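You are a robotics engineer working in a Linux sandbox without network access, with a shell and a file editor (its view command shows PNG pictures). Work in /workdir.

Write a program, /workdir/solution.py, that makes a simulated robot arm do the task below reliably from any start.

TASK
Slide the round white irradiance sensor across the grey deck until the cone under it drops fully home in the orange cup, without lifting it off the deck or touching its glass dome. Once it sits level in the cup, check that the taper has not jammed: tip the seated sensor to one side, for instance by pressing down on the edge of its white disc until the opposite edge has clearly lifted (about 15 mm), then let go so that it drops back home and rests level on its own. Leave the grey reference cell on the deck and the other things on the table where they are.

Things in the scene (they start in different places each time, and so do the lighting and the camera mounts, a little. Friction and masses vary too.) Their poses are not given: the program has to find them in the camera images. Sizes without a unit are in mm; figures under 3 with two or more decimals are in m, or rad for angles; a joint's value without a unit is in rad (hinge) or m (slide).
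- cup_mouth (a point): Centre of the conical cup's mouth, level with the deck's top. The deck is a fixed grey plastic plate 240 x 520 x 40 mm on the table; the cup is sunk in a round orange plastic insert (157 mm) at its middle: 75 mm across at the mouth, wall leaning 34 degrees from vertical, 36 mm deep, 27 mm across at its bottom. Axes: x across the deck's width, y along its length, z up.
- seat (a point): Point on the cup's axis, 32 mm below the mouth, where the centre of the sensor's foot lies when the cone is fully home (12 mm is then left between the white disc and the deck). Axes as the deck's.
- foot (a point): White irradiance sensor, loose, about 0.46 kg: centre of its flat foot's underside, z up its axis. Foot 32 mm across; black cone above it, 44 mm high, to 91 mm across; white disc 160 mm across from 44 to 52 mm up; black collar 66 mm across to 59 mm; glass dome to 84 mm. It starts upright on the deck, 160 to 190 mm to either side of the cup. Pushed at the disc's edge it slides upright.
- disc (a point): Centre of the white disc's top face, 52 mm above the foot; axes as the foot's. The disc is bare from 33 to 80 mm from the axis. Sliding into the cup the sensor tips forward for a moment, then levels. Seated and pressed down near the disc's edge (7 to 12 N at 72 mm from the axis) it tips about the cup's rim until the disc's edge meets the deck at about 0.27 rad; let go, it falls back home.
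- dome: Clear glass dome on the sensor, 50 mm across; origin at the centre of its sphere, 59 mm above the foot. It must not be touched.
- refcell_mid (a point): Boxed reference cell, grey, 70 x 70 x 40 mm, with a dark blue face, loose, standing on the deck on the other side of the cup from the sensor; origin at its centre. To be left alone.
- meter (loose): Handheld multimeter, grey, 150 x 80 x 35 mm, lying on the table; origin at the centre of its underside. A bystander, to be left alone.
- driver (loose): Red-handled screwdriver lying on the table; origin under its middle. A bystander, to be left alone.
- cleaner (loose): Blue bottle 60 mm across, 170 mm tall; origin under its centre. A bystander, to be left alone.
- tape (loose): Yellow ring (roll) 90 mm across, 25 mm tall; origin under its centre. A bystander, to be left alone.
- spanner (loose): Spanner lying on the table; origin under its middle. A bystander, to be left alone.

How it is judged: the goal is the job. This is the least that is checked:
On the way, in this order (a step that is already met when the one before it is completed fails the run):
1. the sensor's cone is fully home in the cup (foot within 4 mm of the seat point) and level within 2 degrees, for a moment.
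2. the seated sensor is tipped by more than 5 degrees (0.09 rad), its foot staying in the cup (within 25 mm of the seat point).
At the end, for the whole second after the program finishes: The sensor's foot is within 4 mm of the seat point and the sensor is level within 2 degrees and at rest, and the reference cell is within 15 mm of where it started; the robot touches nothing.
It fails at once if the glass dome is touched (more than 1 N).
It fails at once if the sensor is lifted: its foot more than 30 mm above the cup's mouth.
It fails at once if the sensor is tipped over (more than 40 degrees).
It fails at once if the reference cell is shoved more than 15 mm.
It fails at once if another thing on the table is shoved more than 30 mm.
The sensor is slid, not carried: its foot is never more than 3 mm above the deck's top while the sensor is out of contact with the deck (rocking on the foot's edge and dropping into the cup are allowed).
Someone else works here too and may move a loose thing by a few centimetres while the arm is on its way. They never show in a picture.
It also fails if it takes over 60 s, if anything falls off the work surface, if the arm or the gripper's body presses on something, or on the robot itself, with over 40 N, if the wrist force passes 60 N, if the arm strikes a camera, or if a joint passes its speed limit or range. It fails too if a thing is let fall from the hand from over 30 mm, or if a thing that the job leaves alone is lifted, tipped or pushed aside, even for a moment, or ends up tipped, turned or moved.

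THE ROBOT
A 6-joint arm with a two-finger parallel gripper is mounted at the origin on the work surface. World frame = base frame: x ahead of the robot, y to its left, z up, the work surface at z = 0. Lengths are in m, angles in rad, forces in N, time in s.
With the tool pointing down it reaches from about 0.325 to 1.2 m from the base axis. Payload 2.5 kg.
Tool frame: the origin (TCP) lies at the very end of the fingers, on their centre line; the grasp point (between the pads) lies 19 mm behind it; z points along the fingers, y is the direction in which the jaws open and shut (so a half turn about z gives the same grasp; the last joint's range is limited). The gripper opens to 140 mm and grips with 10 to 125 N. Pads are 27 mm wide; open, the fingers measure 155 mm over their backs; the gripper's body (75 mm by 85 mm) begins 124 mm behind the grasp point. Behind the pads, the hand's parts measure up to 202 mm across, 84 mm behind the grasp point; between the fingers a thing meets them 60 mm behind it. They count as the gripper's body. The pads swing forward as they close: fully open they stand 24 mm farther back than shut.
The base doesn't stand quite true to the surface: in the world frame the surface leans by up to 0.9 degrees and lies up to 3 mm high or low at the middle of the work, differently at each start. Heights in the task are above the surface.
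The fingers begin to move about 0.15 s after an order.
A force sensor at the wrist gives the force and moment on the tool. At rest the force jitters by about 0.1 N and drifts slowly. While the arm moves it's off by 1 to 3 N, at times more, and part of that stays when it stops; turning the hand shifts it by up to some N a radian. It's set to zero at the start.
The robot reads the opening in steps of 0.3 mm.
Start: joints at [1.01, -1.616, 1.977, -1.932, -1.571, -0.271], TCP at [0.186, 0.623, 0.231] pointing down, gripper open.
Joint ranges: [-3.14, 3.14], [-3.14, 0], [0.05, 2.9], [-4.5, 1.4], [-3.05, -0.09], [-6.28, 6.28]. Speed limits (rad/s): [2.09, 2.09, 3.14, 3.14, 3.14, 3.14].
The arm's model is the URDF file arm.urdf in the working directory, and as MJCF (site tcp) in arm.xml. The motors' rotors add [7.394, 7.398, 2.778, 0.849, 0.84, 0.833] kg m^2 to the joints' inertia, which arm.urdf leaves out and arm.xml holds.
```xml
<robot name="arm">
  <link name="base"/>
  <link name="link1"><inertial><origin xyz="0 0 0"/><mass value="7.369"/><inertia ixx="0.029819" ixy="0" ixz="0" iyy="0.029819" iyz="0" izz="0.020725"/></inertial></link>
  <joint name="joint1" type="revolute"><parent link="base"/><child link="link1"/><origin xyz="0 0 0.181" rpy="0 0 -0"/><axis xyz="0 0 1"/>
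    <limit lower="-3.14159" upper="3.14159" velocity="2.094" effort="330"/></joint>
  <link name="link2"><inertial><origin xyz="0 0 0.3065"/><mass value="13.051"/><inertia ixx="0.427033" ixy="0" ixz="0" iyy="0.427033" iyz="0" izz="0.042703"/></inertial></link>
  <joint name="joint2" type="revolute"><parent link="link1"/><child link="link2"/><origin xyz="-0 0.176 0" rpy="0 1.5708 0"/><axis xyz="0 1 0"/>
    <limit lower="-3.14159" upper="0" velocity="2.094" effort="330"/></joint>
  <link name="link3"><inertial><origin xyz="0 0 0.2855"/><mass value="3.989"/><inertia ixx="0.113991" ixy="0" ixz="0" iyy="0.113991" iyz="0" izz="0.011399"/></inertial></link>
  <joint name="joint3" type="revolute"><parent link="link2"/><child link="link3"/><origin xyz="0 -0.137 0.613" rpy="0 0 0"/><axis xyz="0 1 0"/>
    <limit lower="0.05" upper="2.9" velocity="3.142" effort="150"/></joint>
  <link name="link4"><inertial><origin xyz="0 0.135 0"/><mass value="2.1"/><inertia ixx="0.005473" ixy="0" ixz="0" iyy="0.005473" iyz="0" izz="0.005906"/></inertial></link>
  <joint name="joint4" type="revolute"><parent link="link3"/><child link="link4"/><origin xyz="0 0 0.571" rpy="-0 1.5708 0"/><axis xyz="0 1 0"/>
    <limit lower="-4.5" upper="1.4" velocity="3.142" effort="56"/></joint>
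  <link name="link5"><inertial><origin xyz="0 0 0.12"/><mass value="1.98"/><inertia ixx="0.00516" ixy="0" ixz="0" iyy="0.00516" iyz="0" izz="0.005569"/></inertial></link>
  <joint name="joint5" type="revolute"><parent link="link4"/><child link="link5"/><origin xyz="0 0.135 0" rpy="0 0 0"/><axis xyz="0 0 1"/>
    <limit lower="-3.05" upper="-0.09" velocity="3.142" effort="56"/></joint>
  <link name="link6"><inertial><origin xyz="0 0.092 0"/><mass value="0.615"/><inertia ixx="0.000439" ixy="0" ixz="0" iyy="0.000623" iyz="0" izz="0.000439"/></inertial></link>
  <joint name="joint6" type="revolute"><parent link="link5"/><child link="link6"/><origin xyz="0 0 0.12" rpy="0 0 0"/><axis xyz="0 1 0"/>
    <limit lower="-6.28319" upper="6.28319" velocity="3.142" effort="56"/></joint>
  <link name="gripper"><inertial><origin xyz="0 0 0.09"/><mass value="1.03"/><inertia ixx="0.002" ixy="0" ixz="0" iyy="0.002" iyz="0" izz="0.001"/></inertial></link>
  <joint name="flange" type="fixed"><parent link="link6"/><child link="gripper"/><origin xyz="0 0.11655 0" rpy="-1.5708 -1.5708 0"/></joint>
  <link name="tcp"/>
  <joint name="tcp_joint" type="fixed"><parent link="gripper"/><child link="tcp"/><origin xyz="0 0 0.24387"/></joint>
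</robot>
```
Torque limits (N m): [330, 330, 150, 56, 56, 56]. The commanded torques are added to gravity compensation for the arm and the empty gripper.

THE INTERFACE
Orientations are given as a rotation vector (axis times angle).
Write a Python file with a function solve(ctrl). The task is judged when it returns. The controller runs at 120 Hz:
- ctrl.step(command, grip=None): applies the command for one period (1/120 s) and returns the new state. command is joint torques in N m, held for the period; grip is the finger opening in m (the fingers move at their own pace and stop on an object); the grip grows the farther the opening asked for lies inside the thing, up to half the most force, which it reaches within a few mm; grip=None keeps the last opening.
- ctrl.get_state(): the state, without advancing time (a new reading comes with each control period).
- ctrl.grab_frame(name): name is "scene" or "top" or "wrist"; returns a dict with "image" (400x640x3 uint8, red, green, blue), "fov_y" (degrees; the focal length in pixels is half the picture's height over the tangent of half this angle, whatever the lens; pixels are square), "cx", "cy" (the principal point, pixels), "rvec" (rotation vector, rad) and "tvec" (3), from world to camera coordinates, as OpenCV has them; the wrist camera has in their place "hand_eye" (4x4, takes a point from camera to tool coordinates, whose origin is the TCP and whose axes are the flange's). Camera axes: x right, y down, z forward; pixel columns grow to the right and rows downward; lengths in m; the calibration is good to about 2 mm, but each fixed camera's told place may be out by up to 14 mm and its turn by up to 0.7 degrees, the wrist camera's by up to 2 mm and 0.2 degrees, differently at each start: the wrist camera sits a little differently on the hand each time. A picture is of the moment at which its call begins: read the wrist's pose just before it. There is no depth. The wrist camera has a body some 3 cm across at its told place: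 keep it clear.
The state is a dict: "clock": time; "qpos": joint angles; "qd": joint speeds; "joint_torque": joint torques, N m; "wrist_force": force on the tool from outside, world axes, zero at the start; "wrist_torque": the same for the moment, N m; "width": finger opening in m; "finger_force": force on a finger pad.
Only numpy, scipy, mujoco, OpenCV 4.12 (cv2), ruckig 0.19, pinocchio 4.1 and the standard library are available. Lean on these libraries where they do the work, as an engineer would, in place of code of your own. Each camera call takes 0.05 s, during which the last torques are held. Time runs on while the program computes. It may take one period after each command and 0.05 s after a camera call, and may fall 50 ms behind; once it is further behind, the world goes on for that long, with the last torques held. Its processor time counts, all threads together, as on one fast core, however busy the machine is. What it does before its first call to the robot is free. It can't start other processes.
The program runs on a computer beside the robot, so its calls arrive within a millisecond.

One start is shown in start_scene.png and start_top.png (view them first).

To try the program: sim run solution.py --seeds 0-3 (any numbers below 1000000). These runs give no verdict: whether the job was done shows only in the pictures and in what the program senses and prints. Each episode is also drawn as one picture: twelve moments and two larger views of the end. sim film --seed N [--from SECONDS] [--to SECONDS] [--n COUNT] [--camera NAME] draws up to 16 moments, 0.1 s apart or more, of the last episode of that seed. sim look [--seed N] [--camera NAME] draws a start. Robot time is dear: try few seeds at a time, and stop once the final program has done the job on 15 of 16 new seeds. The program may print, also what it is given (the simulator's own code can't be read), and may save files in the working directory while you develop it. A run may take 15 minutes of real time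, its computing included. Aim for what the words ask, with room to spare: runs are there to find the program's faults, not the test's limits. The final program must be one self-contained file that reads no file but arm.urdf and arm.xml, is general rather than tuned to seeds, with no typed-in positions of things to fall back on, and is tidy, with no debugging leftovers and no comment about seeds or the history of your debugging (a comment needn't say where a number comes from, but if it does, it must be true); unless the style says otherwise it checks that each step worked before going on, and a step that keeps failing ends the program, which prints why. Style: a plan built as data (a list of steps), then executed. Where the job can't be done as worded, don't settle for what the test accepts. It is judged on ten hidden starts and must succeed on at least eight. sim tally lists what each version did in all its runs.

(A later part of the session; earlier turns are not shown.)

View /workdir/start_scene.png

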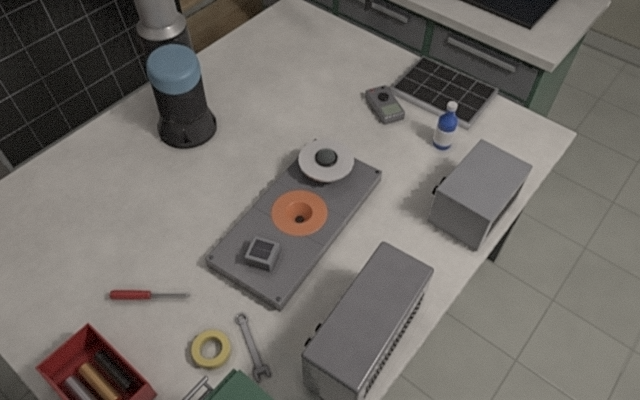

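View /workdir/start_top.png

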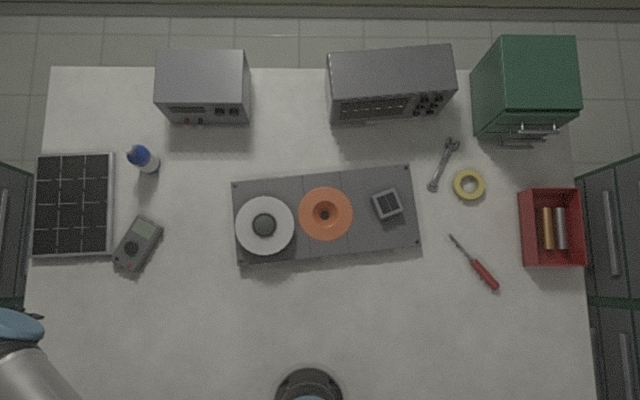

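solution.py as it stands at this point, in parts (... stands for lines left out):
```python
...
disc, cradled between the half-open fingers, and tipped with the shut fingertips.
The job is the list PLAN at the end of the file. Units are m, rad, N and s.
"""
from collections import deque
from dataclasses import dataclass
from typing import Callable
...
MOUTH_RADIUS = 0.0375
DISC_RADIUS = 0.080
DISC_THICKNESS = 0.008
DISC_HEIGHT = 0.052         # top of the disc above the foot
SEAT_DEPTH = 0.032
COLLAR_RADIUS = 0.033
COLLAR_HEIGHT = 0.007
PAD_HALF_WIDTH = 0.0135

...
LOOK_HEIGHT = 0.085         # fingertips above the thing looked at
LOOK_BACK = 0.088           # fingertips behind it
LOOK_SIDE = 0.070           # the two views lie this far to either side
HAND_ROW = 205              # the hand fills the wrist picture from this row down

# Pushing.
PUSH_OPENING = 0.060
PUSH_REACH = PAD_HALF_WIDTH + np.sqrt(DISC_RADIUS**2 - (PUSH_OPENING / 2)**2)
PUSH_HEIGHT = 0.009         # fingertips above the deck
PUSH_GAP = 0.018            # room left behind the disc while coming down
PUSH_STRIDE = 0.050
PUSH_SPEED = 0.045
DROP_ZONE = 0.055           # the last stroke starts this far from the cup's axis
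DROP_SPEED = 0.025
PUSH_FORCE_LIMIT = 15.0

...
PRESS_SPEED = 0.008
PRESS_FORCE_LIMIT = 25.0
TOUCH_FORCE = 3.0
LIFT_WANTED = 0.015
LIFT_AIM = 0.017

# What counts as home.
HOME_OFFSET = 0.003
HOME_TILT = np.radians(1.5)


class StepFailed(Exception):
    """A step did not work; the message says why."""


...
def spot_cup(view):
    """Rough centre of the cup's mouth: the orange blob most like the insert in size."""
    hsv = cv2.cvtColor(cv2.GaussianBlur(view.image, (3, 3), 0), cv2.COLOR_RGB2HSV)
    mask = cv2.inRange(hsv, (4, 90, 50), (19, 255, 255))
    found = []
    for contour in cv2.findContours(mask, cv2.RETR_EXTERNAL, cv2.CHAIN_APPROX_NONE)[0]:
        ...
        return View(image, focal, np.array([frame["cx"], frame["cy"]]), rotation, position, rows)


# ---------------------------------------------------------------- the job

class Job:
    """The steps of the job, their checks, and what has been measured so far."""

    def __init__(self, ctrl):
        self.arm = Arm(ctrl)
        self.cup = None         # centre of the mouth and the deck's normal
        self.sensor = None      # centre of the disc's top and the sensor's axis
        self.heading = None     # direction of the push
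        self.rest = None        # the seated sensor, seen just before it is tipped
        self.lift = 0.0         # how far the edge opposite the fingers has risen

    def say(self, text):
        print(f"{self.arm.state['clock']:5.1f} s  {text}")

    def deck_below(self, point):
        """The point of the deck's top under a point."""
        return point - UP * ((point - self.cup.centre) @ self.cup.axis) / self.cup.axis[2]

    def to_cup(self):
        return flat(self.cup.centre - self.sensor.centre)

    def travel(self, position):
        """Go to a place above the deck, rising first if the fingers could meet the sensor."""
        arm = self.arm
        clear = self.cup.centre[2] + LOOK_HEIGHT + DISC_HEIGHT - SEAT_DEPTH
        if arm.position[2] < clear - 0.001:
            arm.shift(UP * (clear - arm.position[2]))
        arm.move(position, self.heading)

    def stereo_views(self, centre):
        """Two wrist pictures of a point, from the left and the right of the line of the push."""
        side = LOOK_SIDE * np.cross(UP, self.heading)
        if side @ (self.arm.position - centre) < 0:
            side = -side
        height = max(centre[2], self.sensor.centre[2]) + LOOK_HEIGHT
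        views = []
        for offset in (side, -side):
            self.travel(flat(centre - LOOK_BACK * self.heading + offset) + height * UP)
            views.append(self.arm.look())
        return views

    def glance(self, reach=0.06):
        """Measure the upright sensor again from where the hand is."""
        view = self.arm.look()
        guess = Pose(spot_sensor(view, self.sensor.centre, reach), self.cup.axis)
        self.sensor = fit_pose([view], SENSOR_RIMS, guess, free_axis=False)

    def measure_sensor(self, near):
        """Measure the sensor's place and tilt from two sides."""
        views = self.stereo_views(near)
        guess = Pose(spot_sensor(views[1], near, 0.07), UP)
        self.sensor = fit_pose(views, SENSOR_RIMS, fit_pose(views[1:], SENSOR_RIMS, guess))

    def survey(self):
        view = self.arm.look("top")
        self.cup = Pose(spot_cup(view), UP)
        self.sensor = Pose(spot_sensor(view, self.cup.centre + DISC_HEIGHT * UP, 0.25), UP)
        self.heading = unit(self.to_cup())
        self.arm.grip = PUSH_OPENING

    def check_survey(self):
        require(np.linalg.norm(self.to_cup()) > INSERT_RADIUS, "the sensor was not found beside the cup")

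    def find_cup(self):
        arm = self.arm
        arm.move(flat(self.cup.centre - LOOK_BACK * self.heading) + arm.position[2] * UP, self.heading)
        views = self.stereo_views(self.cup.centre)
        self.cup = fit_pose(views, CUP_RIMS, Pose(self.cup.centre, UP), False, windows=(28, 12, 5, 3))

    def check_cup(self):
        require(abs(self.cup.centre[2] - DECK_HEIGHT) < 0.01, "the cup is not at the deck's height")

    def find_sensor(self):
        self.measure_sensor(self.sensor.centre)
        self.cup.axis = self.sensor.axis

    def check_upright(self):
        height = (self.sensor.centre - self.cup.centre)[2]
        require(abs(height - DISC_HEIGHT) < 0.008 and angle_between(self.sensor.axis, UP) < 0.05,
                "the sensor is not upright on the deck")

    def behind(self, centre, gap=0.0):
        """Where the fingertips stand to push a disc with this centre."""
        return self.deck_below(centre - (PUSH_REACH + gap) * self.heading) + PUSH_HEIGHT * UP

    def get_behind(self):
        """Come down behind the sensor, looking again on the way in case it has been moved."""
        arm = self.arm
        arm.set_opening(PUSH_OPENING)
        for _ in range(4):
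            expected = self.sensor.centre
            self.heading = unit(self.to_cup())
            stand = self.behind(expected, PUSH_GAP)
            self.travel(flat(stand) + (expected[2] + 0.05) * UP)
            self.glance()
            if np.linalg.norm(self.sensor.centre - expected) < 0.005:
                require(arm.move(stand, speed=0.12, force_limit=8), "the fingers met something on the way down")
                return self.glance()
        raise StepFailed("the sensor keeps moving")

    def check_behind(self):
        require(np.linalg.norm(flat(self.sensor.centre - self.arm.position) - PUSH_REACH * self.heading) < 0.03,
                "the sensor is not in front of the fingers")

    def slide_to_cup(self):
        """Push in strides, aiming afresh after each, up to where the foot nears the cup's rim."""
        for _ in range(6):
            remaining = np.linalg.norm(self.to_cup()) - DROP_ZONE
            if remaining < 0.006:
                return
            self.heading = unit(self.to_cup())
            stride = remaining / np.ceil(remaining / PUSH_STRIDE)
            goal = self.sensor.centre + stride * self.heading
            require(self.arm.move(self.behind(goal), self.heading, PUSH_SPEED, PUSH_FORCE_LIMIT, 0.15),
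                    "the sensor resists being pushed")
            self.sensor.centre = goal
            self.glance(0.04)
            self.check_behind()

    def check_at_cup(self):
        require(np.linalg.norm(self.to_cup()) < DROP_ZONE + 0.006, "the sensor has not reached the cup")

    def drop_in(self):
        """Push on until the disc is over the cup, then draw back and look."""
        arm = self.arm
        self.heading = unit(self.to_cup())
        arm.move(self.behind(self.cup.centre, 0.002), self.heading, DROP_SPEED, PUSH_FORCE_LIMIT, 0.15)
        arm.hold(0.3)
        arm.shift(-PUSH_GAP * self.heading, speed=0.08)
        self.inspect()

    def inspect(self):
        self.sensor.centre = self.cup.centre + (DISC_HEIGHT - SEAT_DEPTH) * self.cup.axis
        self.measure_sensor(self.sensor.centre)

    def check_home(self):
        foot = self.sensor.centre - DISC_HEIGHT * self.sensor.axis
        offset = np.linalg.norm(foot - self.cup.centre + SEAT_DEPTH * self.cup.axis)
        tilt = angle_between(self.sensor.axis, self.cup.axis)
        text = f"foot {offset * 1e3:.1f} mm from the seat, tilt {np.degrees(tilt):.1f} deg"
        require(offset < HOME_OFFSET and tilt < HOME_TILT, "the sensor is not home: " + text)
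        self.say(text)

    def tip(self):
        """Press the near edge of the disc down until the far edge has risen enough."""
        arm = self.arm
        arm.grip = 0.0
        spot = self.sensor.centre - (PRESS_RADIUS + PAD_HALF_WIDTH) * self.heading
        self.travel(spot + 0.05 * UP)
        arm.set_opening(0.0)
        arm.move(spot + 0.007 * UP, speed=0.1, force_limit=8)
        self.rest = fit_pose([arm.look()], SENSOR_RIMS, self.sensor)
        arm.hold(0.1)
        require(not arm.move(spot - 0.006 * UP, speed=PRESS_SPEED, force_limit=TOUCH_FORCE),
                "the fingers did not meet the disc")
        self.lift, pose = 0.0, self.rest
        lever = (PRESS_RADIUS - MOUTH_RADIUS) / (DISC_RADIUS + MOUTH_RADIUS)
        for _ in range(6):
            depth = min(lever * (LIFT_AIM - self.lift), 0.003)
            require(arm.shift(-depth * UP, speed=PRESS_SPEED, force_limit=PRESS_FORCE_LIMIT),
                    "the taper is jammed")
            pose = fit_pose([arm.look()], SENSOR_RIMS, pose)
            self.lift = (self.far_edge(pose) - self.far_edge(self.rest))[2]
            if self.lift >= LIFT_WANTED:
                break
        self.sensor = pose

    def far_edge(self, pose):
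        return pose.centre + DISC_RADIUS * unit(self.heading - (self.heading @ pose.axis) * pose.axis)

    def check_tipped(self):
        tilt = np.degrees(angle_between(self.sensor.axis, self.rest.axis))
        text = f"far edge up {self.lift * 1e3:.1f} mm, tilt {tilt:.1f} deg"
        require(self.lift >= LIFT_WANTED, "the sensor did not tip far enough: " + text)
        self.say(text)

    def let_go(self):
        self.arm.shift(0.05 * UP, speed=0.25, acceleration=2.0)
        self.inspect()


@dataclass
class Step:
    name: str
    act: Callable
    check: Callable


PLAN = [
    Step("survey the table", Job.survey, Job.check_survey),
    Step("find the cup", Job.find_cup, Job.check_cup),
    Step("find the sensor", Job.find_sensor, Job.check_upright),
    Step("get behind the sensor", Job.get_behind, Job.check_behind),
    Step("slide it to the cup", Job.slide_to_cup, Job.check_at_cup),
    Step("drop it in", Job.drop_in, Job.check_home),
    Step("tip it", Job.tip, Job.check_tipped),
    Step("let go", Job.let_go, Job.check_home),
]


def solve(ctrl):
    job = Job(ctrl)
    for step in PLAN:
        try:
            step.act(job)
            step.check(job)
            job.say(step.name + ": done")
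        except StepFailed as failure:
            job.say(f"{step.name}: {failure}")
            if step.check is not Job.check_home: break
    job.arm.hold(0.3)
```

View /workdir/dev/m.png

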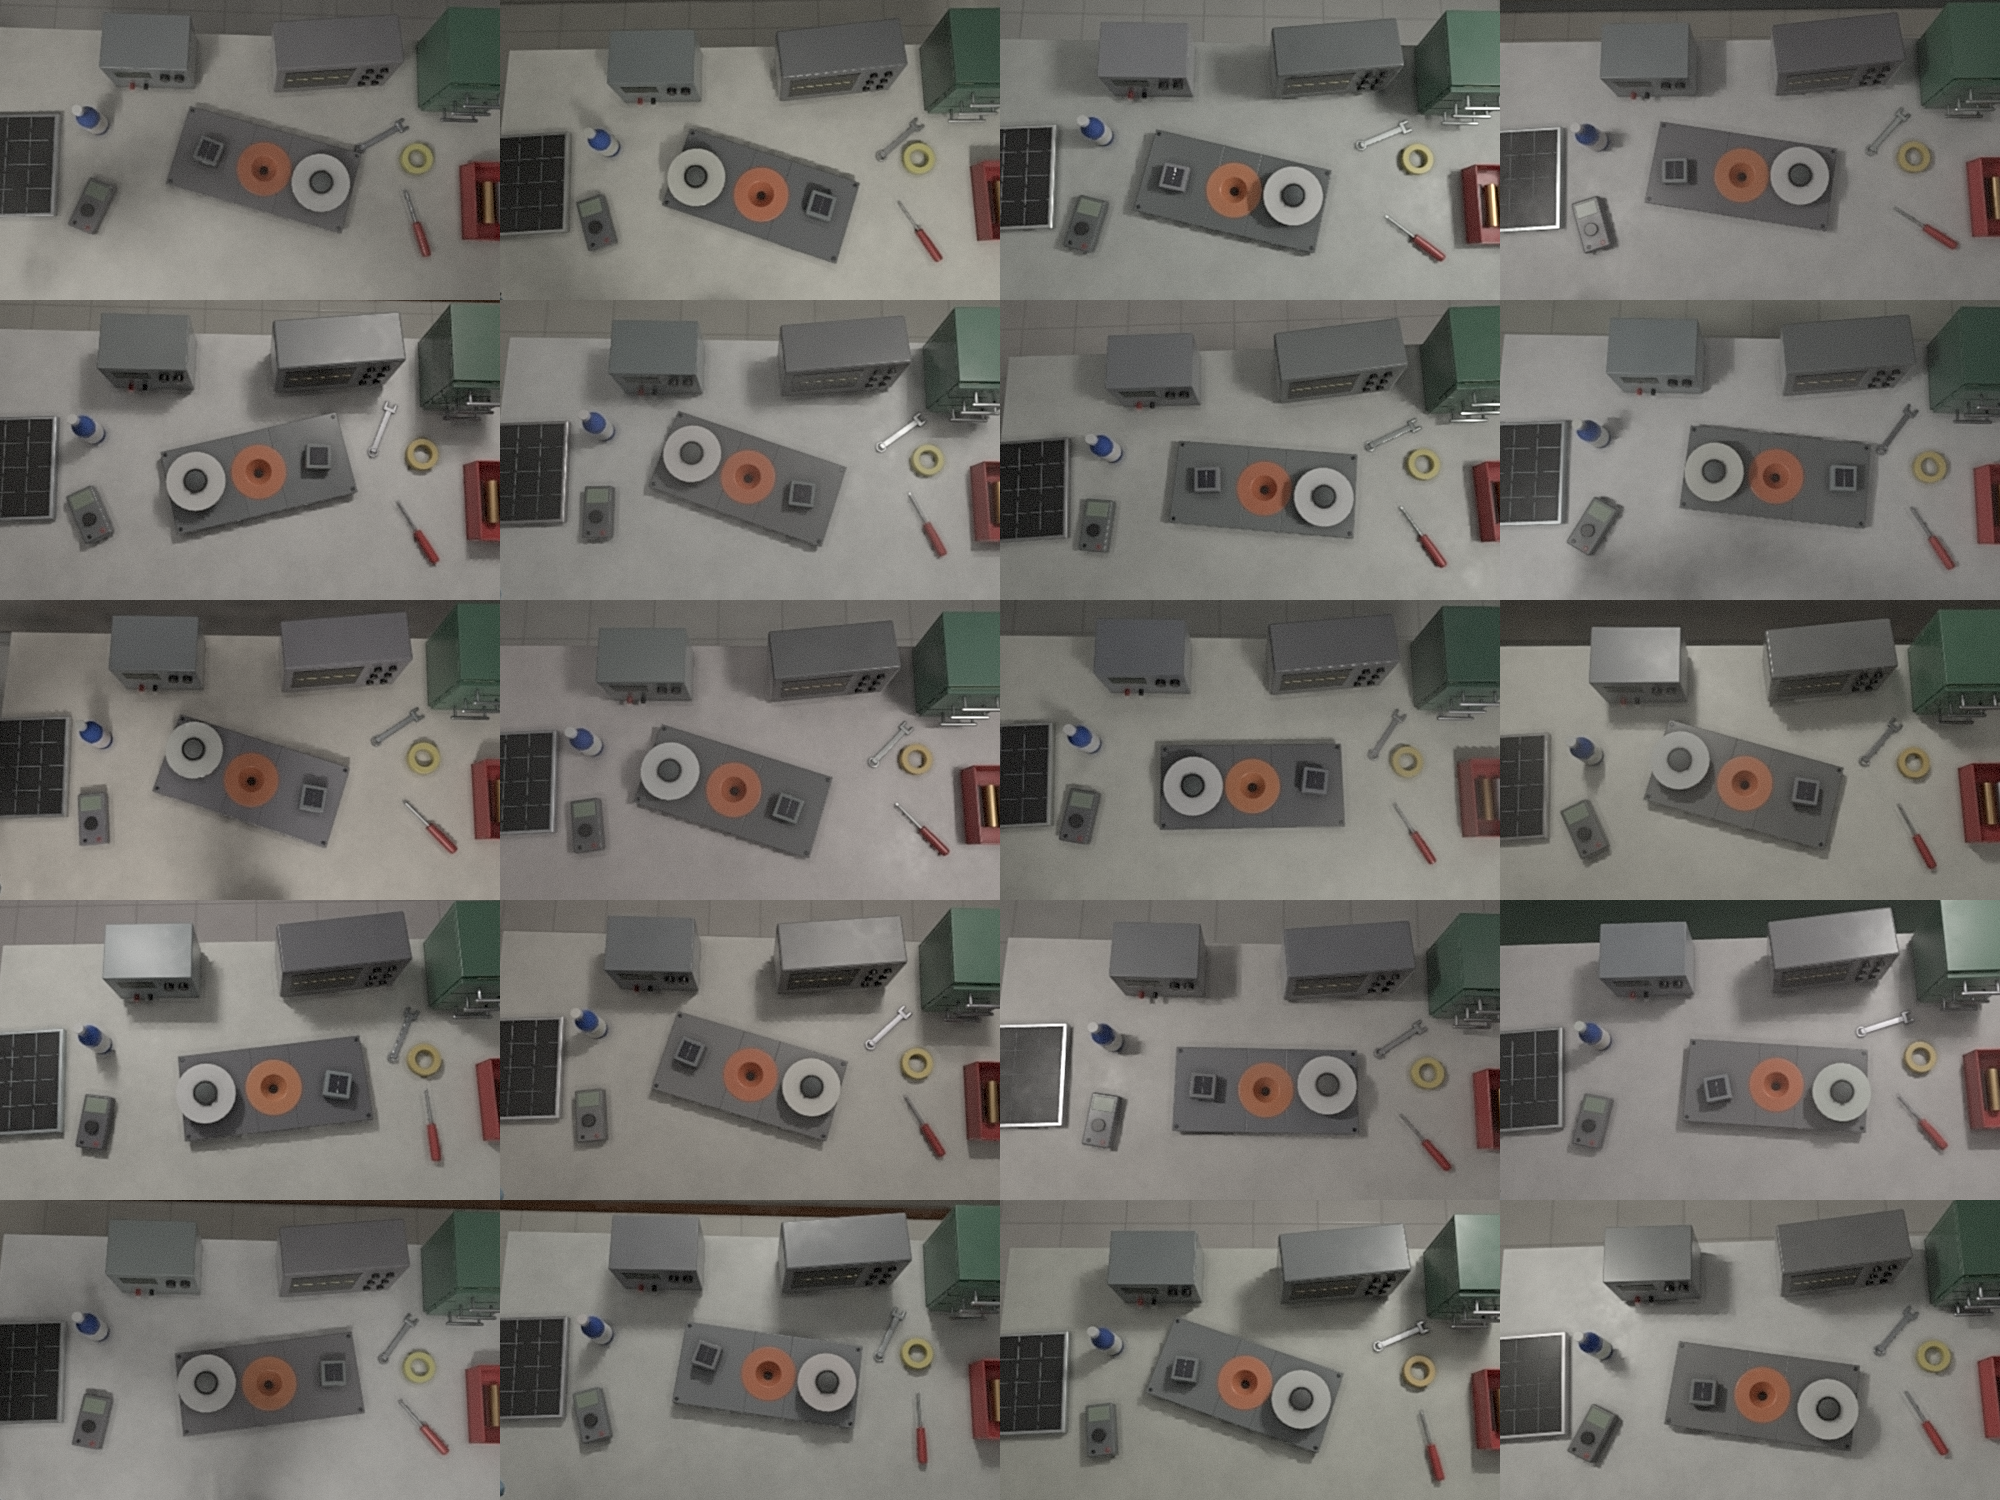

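```bash
cd /workdir; python - <<'E'
s=open('solution.py').read()
head=s[:s.index('# ---------------------------------------------------------------- the job')]
head=head.replace('''    mask = cv2.inRange(hsv, (4, 90, 50), (19, 255, 255))''','''    mask = cv2.inRange(hsv[:view.rows], (4, 90, 50), (19, 255, 255))''')
head=head.replace('''PUSH_GAP = 0.018 ''','''PUSH_GAP = 0.020 ''')
head=head.replace('''LIFT_WANTED = 0.015
LIFT_AIM = 0.017
''','''LIFT_WANTED = 0.015
LIFT_AIM = 0.0165
''').replace('''HOME_TILT = np.radians(1.5)
''','''HOME_TILT = np.radians(1.5)

TRIES = 3                   # a step that fails this often ends the program
DEADLINE = 52.0             # no step is begun after this time
''').replace('''DISC_HEIGHT = 0.052         # top of the disc above the foot
SEAT_DEPTH = 0.032
''','''DISC_HEIGHT = 0.052         # top of the disc above the foot
SEAT_DEPTH = 0.032
SEATED_HEIGHT = DISC_HEIGHT - SEAT_DEPTH
''').replace('''HAND_ROW = 205 ''','''HOVER_HEIGHT = 0.020        # fingertips above the disc for the last look before coming down
HAND_ROW = 205 ''')
body='''# ---------------------------------------------------------------- the job

class Job:
    """The steps of the job, their checks, and what has been measured so far."""

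    def __init__(self, ctrl):
        self.arm = Arm(ctrl)
        self.cup = None         # centre of the mouth and the deck's normal
        self.sensor = None      # centre of the disc's top and the sensor's axis
        self.heading = None     # direction of the push
        self.rest = None        # the seated sensor, seen just before it is tipped

    def say(self, text):
        print(f"{self.arm.state['clock']:5.1f} s  {text}")

    # Geometry.

    def to_cup(self):
        return flat(self.cup.centre - self.sensor.centre)

    def disc_height(self):
        return (self.sensor.centre - self.cup.centre) @ self.cup.axis

    def behind(self, centre, gap=0.0):
        """Where the fingertips stand to push a disc with this centre."""
        point = centre - (PUSH_REACH + gap) * self.heading
        return point + UP * (PUSH_HEIGHT - (point - self.cup.centre) @ self.cup.axis)

    def far_edge_lift(self):
        """How far the edge of the disc opposite the fingers has risen from rest."""
        def edge(pose):
            return pose.centre + DISC_RADIUS * unit(self.heading - (self.heading @ pose.axis) * pose.axis)
        return (edge(self.sensor) - edge(self.rest))[2]

    # Moving and measuring.

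    def rise(self):
        """Take the fingertips above the height of the dome, first drawing back from beside the disc."""
        arm = self.arm
        climb = self.cup.centre[2] + SEATED_HEIGHT + LOOK_HEIGHT - arm.position[2]
        if climb > 0.01:
            beside_disc = arm.position[2] < self.sensor.centre[2]
            if beside_disc and np.linalg.norm(flat(self.sensor.centre - arm.position)) < PUSH_REACH + 0.01:
                arm.shift(-0.015 * arm.heading, speed=0.08)
            arm.shift(climb * UP)

    def travel(self, position):
        self.rise()
        require(self.arm.move(position, self.heading, force_limit=TRAVEL_FORCE_LIMIT), "the hand met something")

    def stereo_views(self, centre):
        """Two wrist pictures of a point, from the left and the right of the line of the push."""
        side = LOOK_SIDE * np.cross(UP, self.heading)
        if side @ (self.arm.position - centre) < 0:
            side = -side
        height = max(centre[2], self.sensor.centre[2]) + LOOK_HEIGHT
        views = []
        for offset in (side, -side):
            self.travel(flat(centre - LOOK_BACK * self.heading + offset) + height * UP)
            views.append(self.arm.look())
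        return views

    def glance(self, reach):
        """Measure the upright sensor again from where the hand is."""
        view = self.arm.look()
        guess = Pose(spot_sensor(view, self.sensor.centre, reach), self.cup.axis)
        self.sensor = fit_pose([view], SENSOR_RIMS, guess, free_axis=False)

    def measure_sensor(self):
        """Measure the sensor's place and tilt from two sides."""
        views = self.stereo_views(self.sensor.centre)
        first, second = (fit_pose([view], SENSOR_RIMS, Pose(spot_sensor(view, self.sensor.centre, 0.08), UP))
                         for view in views)
        self.sensor = second
        require(np.linalg.norm(flat(first.centre - second.centre)) < 0.005, "the sensor moved between two pictures")
        self.sensor = fit_pose(views, SENSOR_RIMS, second)

    # The steps and their checks.

    def survey(self):
        view = self.arm.look("top")
        self.cup = Pose(spot_cup(view), UP)
        self.sensor = Pose(spot_sensor(view, self.cup.centre + DISC_HEIGHT * UP, 0.25), UP)
        self.heading = unit(self.to_cup())
        self.arm.grip = PUSH_OPENING

    def check_survey(self):
        require(np.linalg.norm(self.to_cup()) > INSERT_RADIUS, "the sensor was not found beside the cup")

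    def find_cup(self):
        self.travel(flat(self.cup.centre - LOOK_BACK * self.heading) + self.arm.position[2] * UP)
        correction = spot_cup(self.arm.look()) - self.cup.centre
        self.cup.centre += correction
        self.sensor.centre += correction
        self.cup = fit_pose(self.stereo_views(self.cup.centre), CUP_RIMS, self.cup, free_axis=False)

    def check_cup(self):
        require(abs(self.cup.centre[2] - DECK_HEIGHT) < 0.01, "the cup is not at the deck's height")

    def find_sensor(self):
        """Standing on the deck, the sensor also shows which way is level."""
        self.measure_sensor()
        self.cup.axis = self.sensor.axis

    def check_upright(self):
        require(abs(self.disc_height() - DISC_HEIGHT) < 0.01 and angle_between(self.sensor.axis, UP) < 0.05,
                "the sensor is not upright on the deck")

    def get_behind(self):
        """Come down behind the sensor, looking again on the way in case it has been moved."""
        arm = self.arm
        expected = self.sensor.centre
        self.heading = unit(self.to_cup())
        stand = self.behind(expected, PUSH_GAP)
        self.travel(flat(stand) + (expected[2] + 0.05) * UP)
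        arm.set_opening(PUSH_OPENING)
        for height in (0.05, HOVER_HEIGHT):
            require(arm.move(flat(stand) + (expected[2] + height) * UP, speed=0.15, force_limit=LOWER_FORCE_LIMIT),
                    "the fingers met something on the way down")
            self.glance(0.07)
            require(np.linalg.norm(self.sensor.centre - expected) < 0.006, "the sensor has been moved")
        require(arm.move(stand, speed=0.15, force_limit=LOWER_FORCE_LIMIT), "the fingers met something on the way down")
        self.glance(0.07)

    def check_behind(self):
        miss = flat(self.sensor.centre - self.arm.position) - PUSH_REACH * self.heading
        require(abs(np.cross(self.heading, miss)[2]) < 0.012 and -0.008 < miss @ self.heading < 2 * PUSH_GAP,
                "the sensor is not in front of the fingers")

    def slide_to_cup(self):
        """Push in strides, aiming afresh after each, up to where the foot nears the cup's rim."""
        for _ in range(6):
            remaining = np.linalg.norm(self.to_cup()) - DROP_ZONE
            if remaining < 0.006:
                return
            self.heading = unit(self.to_cup())
            goal = self.sensor.centre + remaining / np.ceil(remaining / PUSH_STRIDE) * self.heading
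            require(self.arm.move(self.behind(goal), self.heading, PUSH_SPEED, PUSH_FORCE_LIMIT, PUSH_ACCELERATION),
                    "the sensor resists being pushed")
            self.sensor.centre = goal
            self.glance(0.05)
            self.check_behind()

    def check_at_cup(self):
        require(np.linalg.norm(self.to_cup()) < DROP_ZONE + 0.006, "the sensor has not reached the cup")

    def drop_in(self):
        """Push on until the disc is all but over the cup; the cone finds the rest of the way."""
        if self.disc_height() > DISC_HEIGHT - 0.01:
            self.heading = unit(self.to_cup())
        else:
            self.return_to_disc()
        self.arm.move(self.behind(self.cup.centre, 0.003), self.heading, DROP_SPEED, PUSH_FORCE_LIMIT, PUSH_ACCELERATION)
        self.arm.hold(0.3)
        self.sensor = Pose(self.cup.centre + SEATED_HEIGHT * self.cup.axis, self.cup.axis)
        self.measure_sensor()

    def check_home(self):
        foot = self.sensor.centre - DISC_HEIGHT * self.sensor.axis
        offset = np.linalg.norm(foot - self.cup.centre + SEAT_DEPTH * self.cup.axis)
        tilt = angle_between(self.sensor.axis, self.cup.axis)
        text = f"foot {offset * 1e3:.1f} mm from the seat, tilt {np.degrees(tilt):.1f} deg"
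        require(offset < HOME_OFFSET and tilt < HOME_TILT, "the sensor is not home: " + text)
        self.say(text)

    def tip(self):
        """Press the near edge of the disc down until the far edge has risen enough."""
        arm = self.arm
        seated = self.cup.centre + SEATED_HEIGHT * self.cup.axis
        spot = seated - (PRESS_RADIUS + PAD_HALF_WIDTH) * self.heading
        self.rise()
        arm.grip = 0.0
        self.travel(spot + 0.05 * UP)
        arm.set_opening(0.0)
        require(arm.move(spot + 0.008 * UP, speed=0.1, force_limit=LOWER_FORCE_LIMIT), "the disc stands too high")
        self.sensor = self.rest = fit_pose([arm.look()], SENSOR_RIMS, Pose(seated, self.cup.axis))
        arm.hold(0.1)
        require(not arm.move(spot - 0.008 * UP, speed=PRESS_SPEED, force_limit=TOUCH_FORCE),
                "the fingers did not meet the disc")

        # The disc turns about the cup's rim, so the pressed point moves outward as it sinks.
        lever = PRESS_RADIUS - MOUTH_RADIUS
        arc = -UP - self.heading * SEATED_HEIGHT / lever
        for _ in range(6):
            depth = (LIFT_AIM - self.far_edge_lift()) * lever / (DISC_RADIUS + MOUTH_RADIUS)
            require(arm.shift(min(depth, 0.003) * arc, speed=PRESS_SPEED, force_limit=PRESS_FORCE_LIMIT),
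                    "the taper is jammed")
            self.sensor = fit_pose([arm.look()], SENSOR_RIMS, self.sensor)
            if self.far_edge_lift() >= LIFT_WANTED:
                return

    def check_tipped(self):
        lift, tilt = self.far_edge_lift(), angle_between(self.sensor.axis, self.rest.axis)
        text = f"far edge up {lift * 1e3:.1f} mm, tilt {np.degrees(tilt):.1f} deg"
        require(lift >= LIFT_WANTED, "the sensor did not tip far enough: " + text)
        self.say(text)

    def let_go(self):
        self.arm.shift(0.05 * UP, speed=0.25, acceleration=2.0)
        self.measure_sensor()


@dataclass
class Step:
    name: str
    act: Callable
    check: Callable
    retry_from: str = ""    # the step to go back to after a failure, if not this one


PLAN = [
    Step("survey the table", Job.survey, Job.check_survey),
    Step("find the cup", Job.find_cup, Job.check_cup),
    Step("find the sensor", Job.find_sensor, Job.check_upright),
    Step("get behind the sensor", Job.get_behind, Job.check_behind),
    Step("slide it to the cup", Job.slide_to_cup, Job.check_at_cup, retry_from="get behind the sensor"),
    Step("drop it in", Job.drop_in, Job.check_home),
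    Step("tip it", Job.tip, Job.check_tipped),
    Step("let go", Job.let_go, Job.check_home, retry_from="tip it"),
]


def execute(plan, job):
    """Run the steps in order, retrying failed ones. Returns how it ended."""
    names, failures, index = [step.name for step in plan], Counter(), 0
    while index < len(plan):
        step = plan[index]
        if job.arm.state["clock"] > DEADLINE:
            return f"stopped: no time left to {step.name}"
        try:
            step.act(job)
            step.check(job)
        except StepFailed as failure:
            job.say(f"{step.name}: {failure}")
            failures[step.name] += 1
            if failures[step.name] == TRIES:
                return f"stopped: '{step.name}' failed {TRIES} times, last because {failure}"
            index = names.index(step.retry_from or step.name)
        else:
            job.say(f"{step.name}: done")
            index += 1
    return "finished: the sensor is home and its taper is free"


def solve(ctrl):
    job = Job(ctrl)
    job.say(execute(PLAN, job))
    if job.sensor is not None:
        job.rise()
    job.arm.hold(0.3)
'''
body=body.replace('''        if self.disc_height() > DISC_HEIGHT - 0.01:
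            self.heading = unit(self.to_cup())
        else:
            self.return_to_disc()
        self.arm.move(self.behind(self.cup.centre, 0.003), self.heading, DROP_SPEED, PUSH_FORCE_LIMIT, PUSH_ACCELERATION)
        self.arm.hold(0.3)
''','''        arm = self.arm
        if arm.position[2] < self.sensor.centre[2]:
            self.heading = unit(self.to_cup())
        else:
            # A repeated try starts from above, and keeps its heading to stay off the reference cell's side.
            stand = self.behind(self.sensor.centre, PUSH_GAP)
            self.travel(flat(stand) + arm.position[2] * UP)
            self.lower(stand)
        arm.move(self.behind(self.cup.centre, 0.003), self.heading, DROP_SPEED, PUSH_FORCE_LIMIT, PUSH_ACCELERATION)
        arm.hold(0.3)
''')
body=body.replace('''            require(arm.move(flat(stand) + (expected[2] + height) * UP, speed=0.15, force_limit=LOWER_FORCE_LIMIT),
                    "the fingers met something on the way down")
''','''            self.lower(flat(stand) + (expected[2] + height) * UP)
''').replace('''        require(arm.move(stand, speed=0.15, force_limit=LOWER_FORCE_LIMIT), "the fingers met something on the way down")
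''','''        self.lower(stand)
''').replace('''        require(arm.move(spot + 0.008 * UP, speed=0.1, force_limit=LOWER_FORCE_LIMIT), "the disc stands too high")
''','''        self.lower(spot + 0.008 * UP)
''').replace('''    def stereo_views''','''    def lower(self, position):
        require(self.arm.move(position, speed=0.12, force_limit=LOWER_FORCE_LIMIT, acceleration=0.8),
                "the fingers met something on the way down")

    def stereo_views''').replace('''        arm = self.arm
        expected = self.sensor.centre''','''        expected = self.sensor.centre''').replace("        arm.set_opening(PUSH_OPENING)","        self.arm.set_opening(PUSH_OPENING)")
head=head.replace("from collections import deque","from collections import Counter, deque").replace('''# Pushing.
''','''# Moving.
TRAVEL_FORCE_LIMIT = 25.0
LOWER_FORCE_LIMIT = 10.0

# Pushing.
''').replace("PUSH_SPEED = 0.045\n","PUSH_SPEED = 0.045\nPUSH_ACCELERATION = 0.15\n")
open('solution.py','w').write(head+body)
E
cat solution.py dev/wrap.py > dev/w.py; sim run dev/w.py --seeds 18-21
```

```text
seed 18: ran (29.56 s)
  peaks (forces smoothed over 0.04 s; joint_speed as a share of its limit): {'wrist_N': 5.57, 'joint_speed': 0.36}
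  printed:
      0.2 s  survey the table: done
          fit 3 2 [0.5236 0.0272 0.0423] [0. 0.] F [ 3.4 -1.9  0.2] z 0.1770
      4.9 s  find the cup: done
          fit 5 1 [0.595  0.1874 0.0941] [-0.019  -0.0018] F [ 3.5 -2.1 -0.2] z 0.1770
          fit 5 1 [0.596  0.1867 0.0946] [ 0.0089 -0.0133] F [ 3.5 -2.1 -0.2] z 0.1770
          fit 5 2 [0.5955 0.187  0.0948] [-0.0119 -0.0084] F [ 3.5 -2.1 -0.2] z 0.1770
      7.1 s  find the sensor: done
          fit 6 1 [0.5954 0.1868 0.0942] [-0.0119 -0.0084] F [ 3.6 -2.2  0.4] z 0.1448
          fit 7 1 [0.5954 0.1869 0.0945] [-0.0119 -0.0084] F [ 3.5 -2.2 -0.2] z 0.1148
          fit 8 1 [0.5954 0.187  0.0944] [-0.0119 -0.0084] F [ 3.3 -2.1 -0. ] z 0.0548
      9.8 s  get behind the sensor: done
          fit 9 1 [0.5794 0.1525 0.0947] [-0.0119 -0.0084] F [ 4.  -0.5  1.5] z 0.0541
          fit 10 1 [0.5632 0.117  0.0945] [-0.0119 -0.0084] F [ 4.3 -0.2  2.6] z 0.0536
          fit 11 1 [0.5462 0.0796 0.0941] [-0.0119 -0.0084] F [ 4.3 -0.1  2.6] z 0.0531
     14.9 s  slide it to the cup: done
          fit 13 1 [0.5228 0.0274 0.0607] [-0.0184 -0.0049] F [ 3.7 -1.9 -0.2] z 0.1473
          fit 13 1 [0.5237 0.0269 0.0614] [ 0.0026 -0.0122] F [ 3.7 -1.9 -0.2] z 0.1473
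          fit 13 2 [0.5233 0.0271 0.0615] [-0.013  -0.0092] F [ 3.7 -1.9 -0.2] z 0.1473
     20.5 s  foot 0.8 mm from the seat, tilt 0.1 deg
     20.5 s  drop it in: done
          fit 14 1 [0.5234 0.0273 0.0612] [-0.0021 -0.0002] F [ 3.7 -1.9  0.1] z 0.0703
          fit 15 1 [0.524  0.0285 0.0633] [0.0224 0.0702] F [ 2.8 -4.6  2.8] z 0.0587
          fit 16 1 [0.5244 0.0292 0.0646] [0.0419 0.1134] F [ 2.6 -4.8  3.7] z 0.0563
          fit 17 1 [0.5245 0.0295 0.065 ] [0.0496 0.1321] F [ 3.6 -4.3  3.8] z 0.0553
     25.1 s  far edge up 15.2 mm, tilt 8.2 deg
     25.1 s  tip it: done
          fit 19 1 [0.5237 0.0269 0.0614] [ 0.0023 -0.0124] F [ 3.7 -2.3  0.3] z 0.1500
          fit 19 1 [0.5228 0.0274 0.0608] [-0.0198 -0.003 ] F [ 3.7 -2.3  0.3] z 0.1500
          fit 19 2 [0.5233 0.0271 0.0614] [-0.0129 -0.0094] F [ 3.7 -2.3  0.3] z 0.1500
     27.9 s  foot 0.8 mm from the seat, tilt 0.1 deg
     27.9 s  let go: done
     27.9 s  finished: the sensor is home and its taper is free
    id 10012
seed 19: ran (29.42 s)
  peaks (forces smoothed over 0.04 s; joint_speed as a share of its limit): {'wrist_N': 4.78, 'joint_speed': 0.35}
  printed:
      0.2 s  survey the table: done
          fit 3 2 [0.5259 0.0505 0.0406] [0. 0.] F [-0.6 -1.3 -0.5] z 0.1770
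      4.8 s  find the cup: done
          fit 5 1 [0.5705 0.2226 0.0926] [-0.0025  0.0016] F [-0.8 -1.2 -0.5] z 0.1770
          fit 5 1 [0.5699 0.2231 0.0926] [-0.0128  0.0025] F [-0.8 -1.2 -0.5] z 0.1770
          fit 5 2 [0.5702 0.2229 0.093 ] [-0.0098  0.0038] F [-0.8 -1.2 -0.5] z 0.1770
      7.0 s  find the sensor: done
          fit 6 1 [0.5701 0.2228 0.0927] [-0.0098  0.0038] F [-0.4 -1.8  0.1] z 0.1430
          fit 7 1 [0.5701 0.2228 0.0929] [-0.0098  0.0038] F [-0.6 -1.1 -0.4] z 0.1130
          fit 8 1 [0.5701 0.2231 0.0931] [-0.0098  0.0038] F [-0.7 -1.1 -0.1] z 0.0492
      9.7 s  get behind the sensor: done
          fit 9 1 [0.5609 0.1843 0.0929] [-0.0098  0.0038] F [-0.4 -0.1 -0.5] z 0.0493
          fit 10 1 [0.5513 0.145  0.0927] [-0.0098  0.0038] F [-0.3 -0.  -0.1] z 0.0493
          fit 11 1 [0.5412 0.1045 0.0924] [-0.0098  0.0038] F [-0.6 -0.2 -0.5] z 0.0494
     14.9 s  slide it to the cup: done
          fit 13 1 [0.5254 0.0508 0.0594] [-0.0137 -0.0018] F [-0.3 -1.2 -0. ] z 0.1456
          fit 13 1 [0.5258 0.0503 0.0594] [-0.0031 -0.0065] F [-0.3 -1.2 -0. ] z 0.1456
          fit 13 2 [0.5256 0.0506 0.0597] [-0.0106 -0.004 ] F [-0.3 -1.2 -0. ] z 0.1456
     20.5 s  foot 1.0 mm from the seat, tilt 0.5 deg
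     20.5 s  drop it in: done
          fit 14 1 [0.5256 0.0508 0.0595] [-0.0072 -0.0029] F [-0.3 -1.8 -0.5] z 0.0686
          fit 15 1 [0.5259 0.0521 0.0613] [0.0126 0.0691] F [-1.4 -4.1  3. ] z 0.0576
          fit 16 1 [0.5262 0.0529 0.0626] [0.0309 0.1185] F [-1.4 -3.2  2.5] z 0.0551
          fit 17 1 [0.5263 0.0532 0.0631] [0.0362 0.1343] F [-1.2 -3.6  3.2] z 0.0542
     24.9 s  far edge up 15.1 mm, tilt 8.3 deg
     24.9 s  tip it: done
          fit 19 1 [0.5253 0.0508 0.0593] [-0.0142 -0.0022] F [-0.6 -1.3 -0.3] z 0.1481
          fit 19 1 [0.5258 0.0502 0.0593] [-0.007  -0.0076] F [-0.6 -1.3 -0.3] z 0.1481
          fit 19 2 [0.5256 0.0506 0.0597] [-0.0121 -0.0064] F [-0.6 -1.3 -0.3] z 0.1481
     27.8 s  foot 1.0 mm from the seat, tilt 0.6 deg
     27.8 s  let go: done
     27.8 s  finished: the sensor is home and its taper is free
    id 69762
seed 20: ran (29.03 s)
  peaks (forces smoothed over 0.04 s; joint_speed as a share of its limit): {'wrist_N': 5.11, 'joint_speed': 0.38}
  printed:
      0.2 s  survey the table: done
          fit 3 2 [ 0.5167 -0.0041  0.0406] [0. 0.] F [ 3.2 -7.7  0.2] z 0.1770
      4.6 s  find the cup: done
          fit 5 1 [0.5086 0.1581 0.0893] [-0.0151  0.009 ] F [ 3.2 -7.5  0.5] z 0.1770
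          fit 5 1 [0.5096 0.1582 0.0899] [0.0038 0.0084] F [ 3.2 -7.5  0.5] z 0.1770
          fit 5 2 [0.5092 0.1582 0.0901] [-0.0073  0.0049] F [ 3.2 -7.5  0.5] z 0.1770
      6.8 s  find the sensor: done
          fit 6 1 [0.509  0.1579 0.0896] [-0.0073  0.0049] F [ 3.2 -7.1  0.2] z 0.1401
          fit 7 1 [0.509  0.1578 0.0898] [-0.0073  0.0049] F [ 2.9 -7.5  0.1] z 0.1101
          fit 8 1 [0.5089 0.1579 0.0898] [-0.0073  0.0049] F [ 3.4 -7.5  0.2] z 0.0482
      9.5 s  get behind the sensor: done
          fit 9 1 [0.5106 0.1229 0.0907] [-0.0073  0.0049] F [ 3.  -7.2  0.8] z 0.0485
          fit 10 1 [0.5122 0.0876 0.0911] [-0.0073  0.0049] F [ 3.3 -6.5  0.5] z 0.0487
          fit 11 1 [0.514  0.0516 0.0914] [-0.0073  0.0049] F [ 3.1 -6.3  0.7] z 0.0488
     14.3 s  slide it to the cup: done
          fit 13 1 [ 0.5159 -0.004   0.0589] [-0.0189  0.0038] F [ 3.5 -7.6 -0. ] z 0.1456
          fit 13 1 [ 0.5169 -0.0038  0.0593] [0.0029 0.0054] F [ 3.5 -7.6 -0. ] z 0.1456
          fit 13 2 [ 0.5164 -0.0039  0.0595] [-0.0102  0.0026] F [ 3.5 -7.6 -0. ] z 0.1456
     19.9 s  foot 1.2 mm from the seat, tilt 0.2 deg
     19.9 s  drop it in: done
          fit 14 1 [ 0.5163 -0.0039  0.0593] [-0.0069  0.0102] F [ 3.1 -7.4  0.1] z 0.0686
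          fit 15 1 [ 0.5163 -0.0024  0.0615] [-0.0084  0.092 ] F [ 3.5 -9.6  2.9] z 0.0561
          fit 16 1 [ 0.5163 -0.0016  0.0628] [-0.0084  0.1384] F [ 3.5 -9.3  2.4] z 0.0539
          fit 17 1 [ 0.5162 -0.0013  0.0632] [-0.0099  0.1549] F [ 3.3 -9.2  2.4] z 0.0531
     24.6 s  far edge up 15.5 mm, tilt 8.3 deg
     24.6 s  tip it: done
          fit 19 1 [ 0.5159 -0.0038  0.0589] [-0.0194  0.0074] F [ 3.2 -7.3 -0.1] z 0.1482
          fit 19 1 [ 0.5169 -0.0037  0.0593] [0.0044 0.0106] F [ 3.2 -7.3 -0.1] z 0.1482
          fit 19 2 [ 0.5164 -0.0038  0.0594] [-0.0104  0.0051] F [ 3.2 -7.3 -0.1] z 0.1482
     27.4 s  foot 1.2 mm from the seat, tilt 0.2 deg
     27.4 s  let go: done
     27.4 s  finished: the sensor is home and its taper is free
    id 55606
seed 21: ran (29.82 s)
  peaks (forces smoothed over 0.04 s; joint_speed as a share of its limit): {'wrist_N': 5.59, 'joint_speed': 0.36}
  printed:
      0.2 s  survey the table: done
          fit 3 2 [0.5467 0.0124 0.0416] [0. 0.] F [-1.6 -1.1 -0.1] z 0.1770
      4.8 s  find the cup: done
          fit 5 1 [0.6066 0.1876 0.0901] [ 0.0235 -0.0019] F [-1.8 -1.2 -0.1] z 0.1770
          fit 5 1 [0.6057 0.188  0.091 ] [-0.0067  0.004 ] F [-1.8 -1.2 -0.1] z 0.1770
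          fit 5 2 [0.606  0.1879 0.0911] [ 0.0054 -0.0069] F [-1.8 -1.2 -0.1] z 0.1770
      7.1 s  find the sensor: done
          fit 6 1 [0.6061 0.1876 0.0903] [ 0.0054 -0.0069] F [-1.6 -0.7 -0. ] z 0.1411
          fit 7 1 [0.6061 0.1876 0.0904] [ 0.0054 -0.0069] F [-1.7 -1.2 -0.1] z 0.1111
          fit 8 1 [0.6062 0.1879 0.0903] [ 0.0054 -0.0069] F [-2.  -0.9  0.3] z 0.0520
      9.8 s  get behind the sensor: done
          fit 9 1 [0.592  0.1468 0.0913] [ 0.0054 -0.0069] F [-1.1  0.3  1.6] z 0.0517
          fit 10 1 [0.5779 0.1058 0.092 ] [ 0.0054 -0.0069] F [-0.8  0.8  1.8] z 0.0515
          fit 11 1 [0.5639 0.0647 0.0925] [ 0.0054 -0.0069] F [-1.3  0.2  1.6] z 0.0513
     15.1 s  slide it to the cup: done
          fit 13 1 [0.5475 0.0124 0.0597] [0.02   0.0019] F [-1.7 -1.5 -0.2] z 0.1466
          fit 13 1 [0.5465 0.0127 0.0602] [-0.0041  0.012 ] F [-1.7 -1.5 -0.2] z 0.1466
          fit 13 2 [0.5468 0.0126 0.0602] [0.0054 0.0038] F [-1.7 -1.5 -0.2] z 0.1466
     20.7 s  foot 1.4 mm from the seat, tilt 0.6 deg
     20.7 s  drop it in: done
          fit 14 1 [0.5471 0.0127 0.0601] [0.0087 0.011 ] F [-1.6 -1.4  0.1] z 0.0696
          fit 15 1 [0.5476 0.014  0.0625] [0.0322 0.0891] F [-2.4 -2.8  2.2] z 0.0569
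          fit 16 1 [0.5477 0.0148 0.0637] [0.0444 0.1312] F [-2.3 -3.3  2.8] z 0.0547
          fit 17 1 [0.548  0.0151 0.0642] [0.0563 0.1486] F [-2.6 -3.1  3.2] z 0.0539
     25.3 s  far edge up 15.7 mm, tilt 8.4 deg
     25.3 s  tip it: done
          fit 19 1 [0.5475 0.0123 0.0597] [ 0.0197 -0.0002] F [-1.6 -1.1 -0.3] z 0.1492
          fit 19 1 [0.5466 0.0127 0.0602] [-0.0002  0.0092] F [-1.6 -1.1 -0.3] z 0.1492
          fit 19 2 [0.5469 0.0125 0.0603] [ 0.0065 -0.0001] F [-1.6 -1.1 -0.3] z 0.1492
     28.2 s  foot 1.3 mm from the seat, tilt 0.4 deg
     28.2 s  let go: done
     28.2 s  finished: the sensor is home and its taper is free
    id 53473
seed 18 drawn, picture: /workdir/pics/film_9_18.png
seed 19 drawn, picture: /workdir/pics/film_9_19.png
seed 20 drawn, picture: /workdir/pics/film_9_20.png
seed 21 drawn, picture: /workdir/pics/film_9_21.png
4 run
```

View /workdir/pics/film_9_21.png

```bash
cd /workdir; cat > dev/t3.py <<'E'
import sys,pickle,glob; sys.path.insert(0,'.')
from solution import *
np.set_printoptions(precision=4,suppress=True)
for nm in sorted(glob.glob('dev/r_*.pkl')):
    V,L=pickle.load(open(nm,'rb')); V=[View(**v) for t,v in V]
    c=spot_cup(V[0]); s=spot_sensor(V[0],c+.052*UP,.25); c2=spot_cup(V[1]); s2=spot_sensor(V[4],s,.08)
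    print(nm,c2-c,s2-s-(c2-c),np.abs(L[:,8:]).max())
E
python dev/t3.py; sim film --seed 21 --from 9.7 --to 9.8 --n 1 --camera wrist; python - <<'E'
import pickle,cv2,numpy as np
V,L=pickle.load(open('/workdir/dev/r_53473.pkl','rb'))
cv2.imwrite('/workdir/dev/o.png',np.vstack([np.hstack([V[i][1]['image'] for i in r]) for r in ((6,8),(14,17))])[...,::-1])
E
```

View /workdir/dev/o.png

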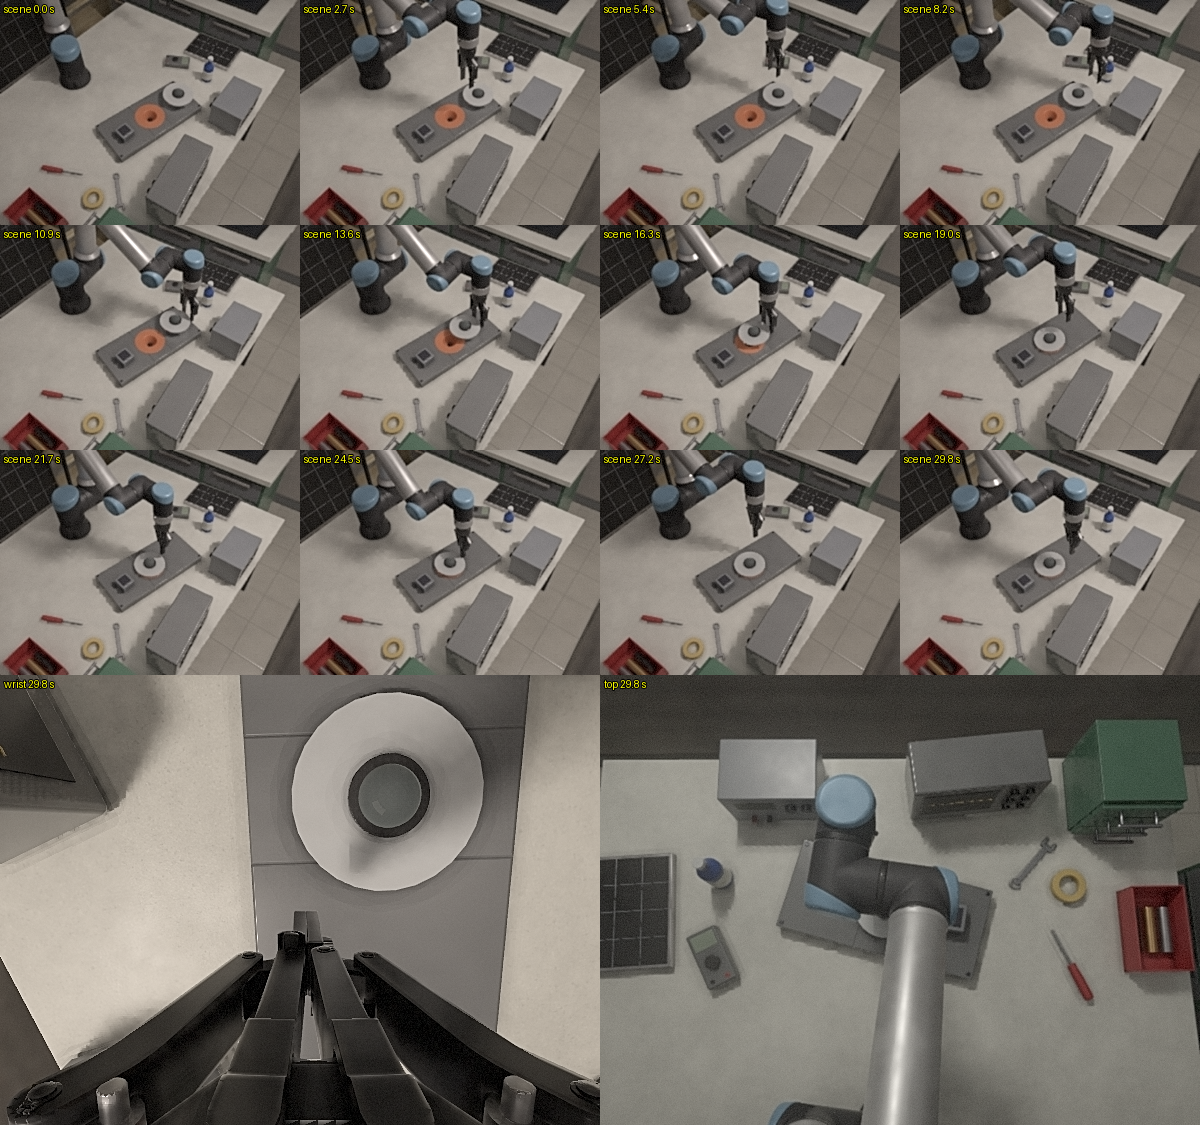

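```text
dev/r_10012.pkl [-0.0028 -0.0062  0.    ] [-0.0026  0.0008  0.    ] 0.009372134369822538
dev/r_53473.pkl [-0.0132 -0.0112  0.    ] [ 0.0026 -0.0048  0.    ] 0.009418181726819075
dev/r_55606.pkl [0.0013 0.0105 0.    ] [-0.0013 -0.0052  0.    ] 0.008280323693170041
dev/r_69762.pkl [-0.0112 -0.0131  0.    ] [0.0058 0.0025 0.    ] 0.009349225927951732
dev/r_80968.pkl [ 0.0102 -0.0184  0.    ] [-0.0049  0.0024  0.    ] 0.010187152622135542
dev/r_9202.pkl [-0.0109 -0.0009  0.    ] [0.0002 0.0009 0.    ] 0.008232073517369126
picture: /workdir/pics/part_2_21.png
```

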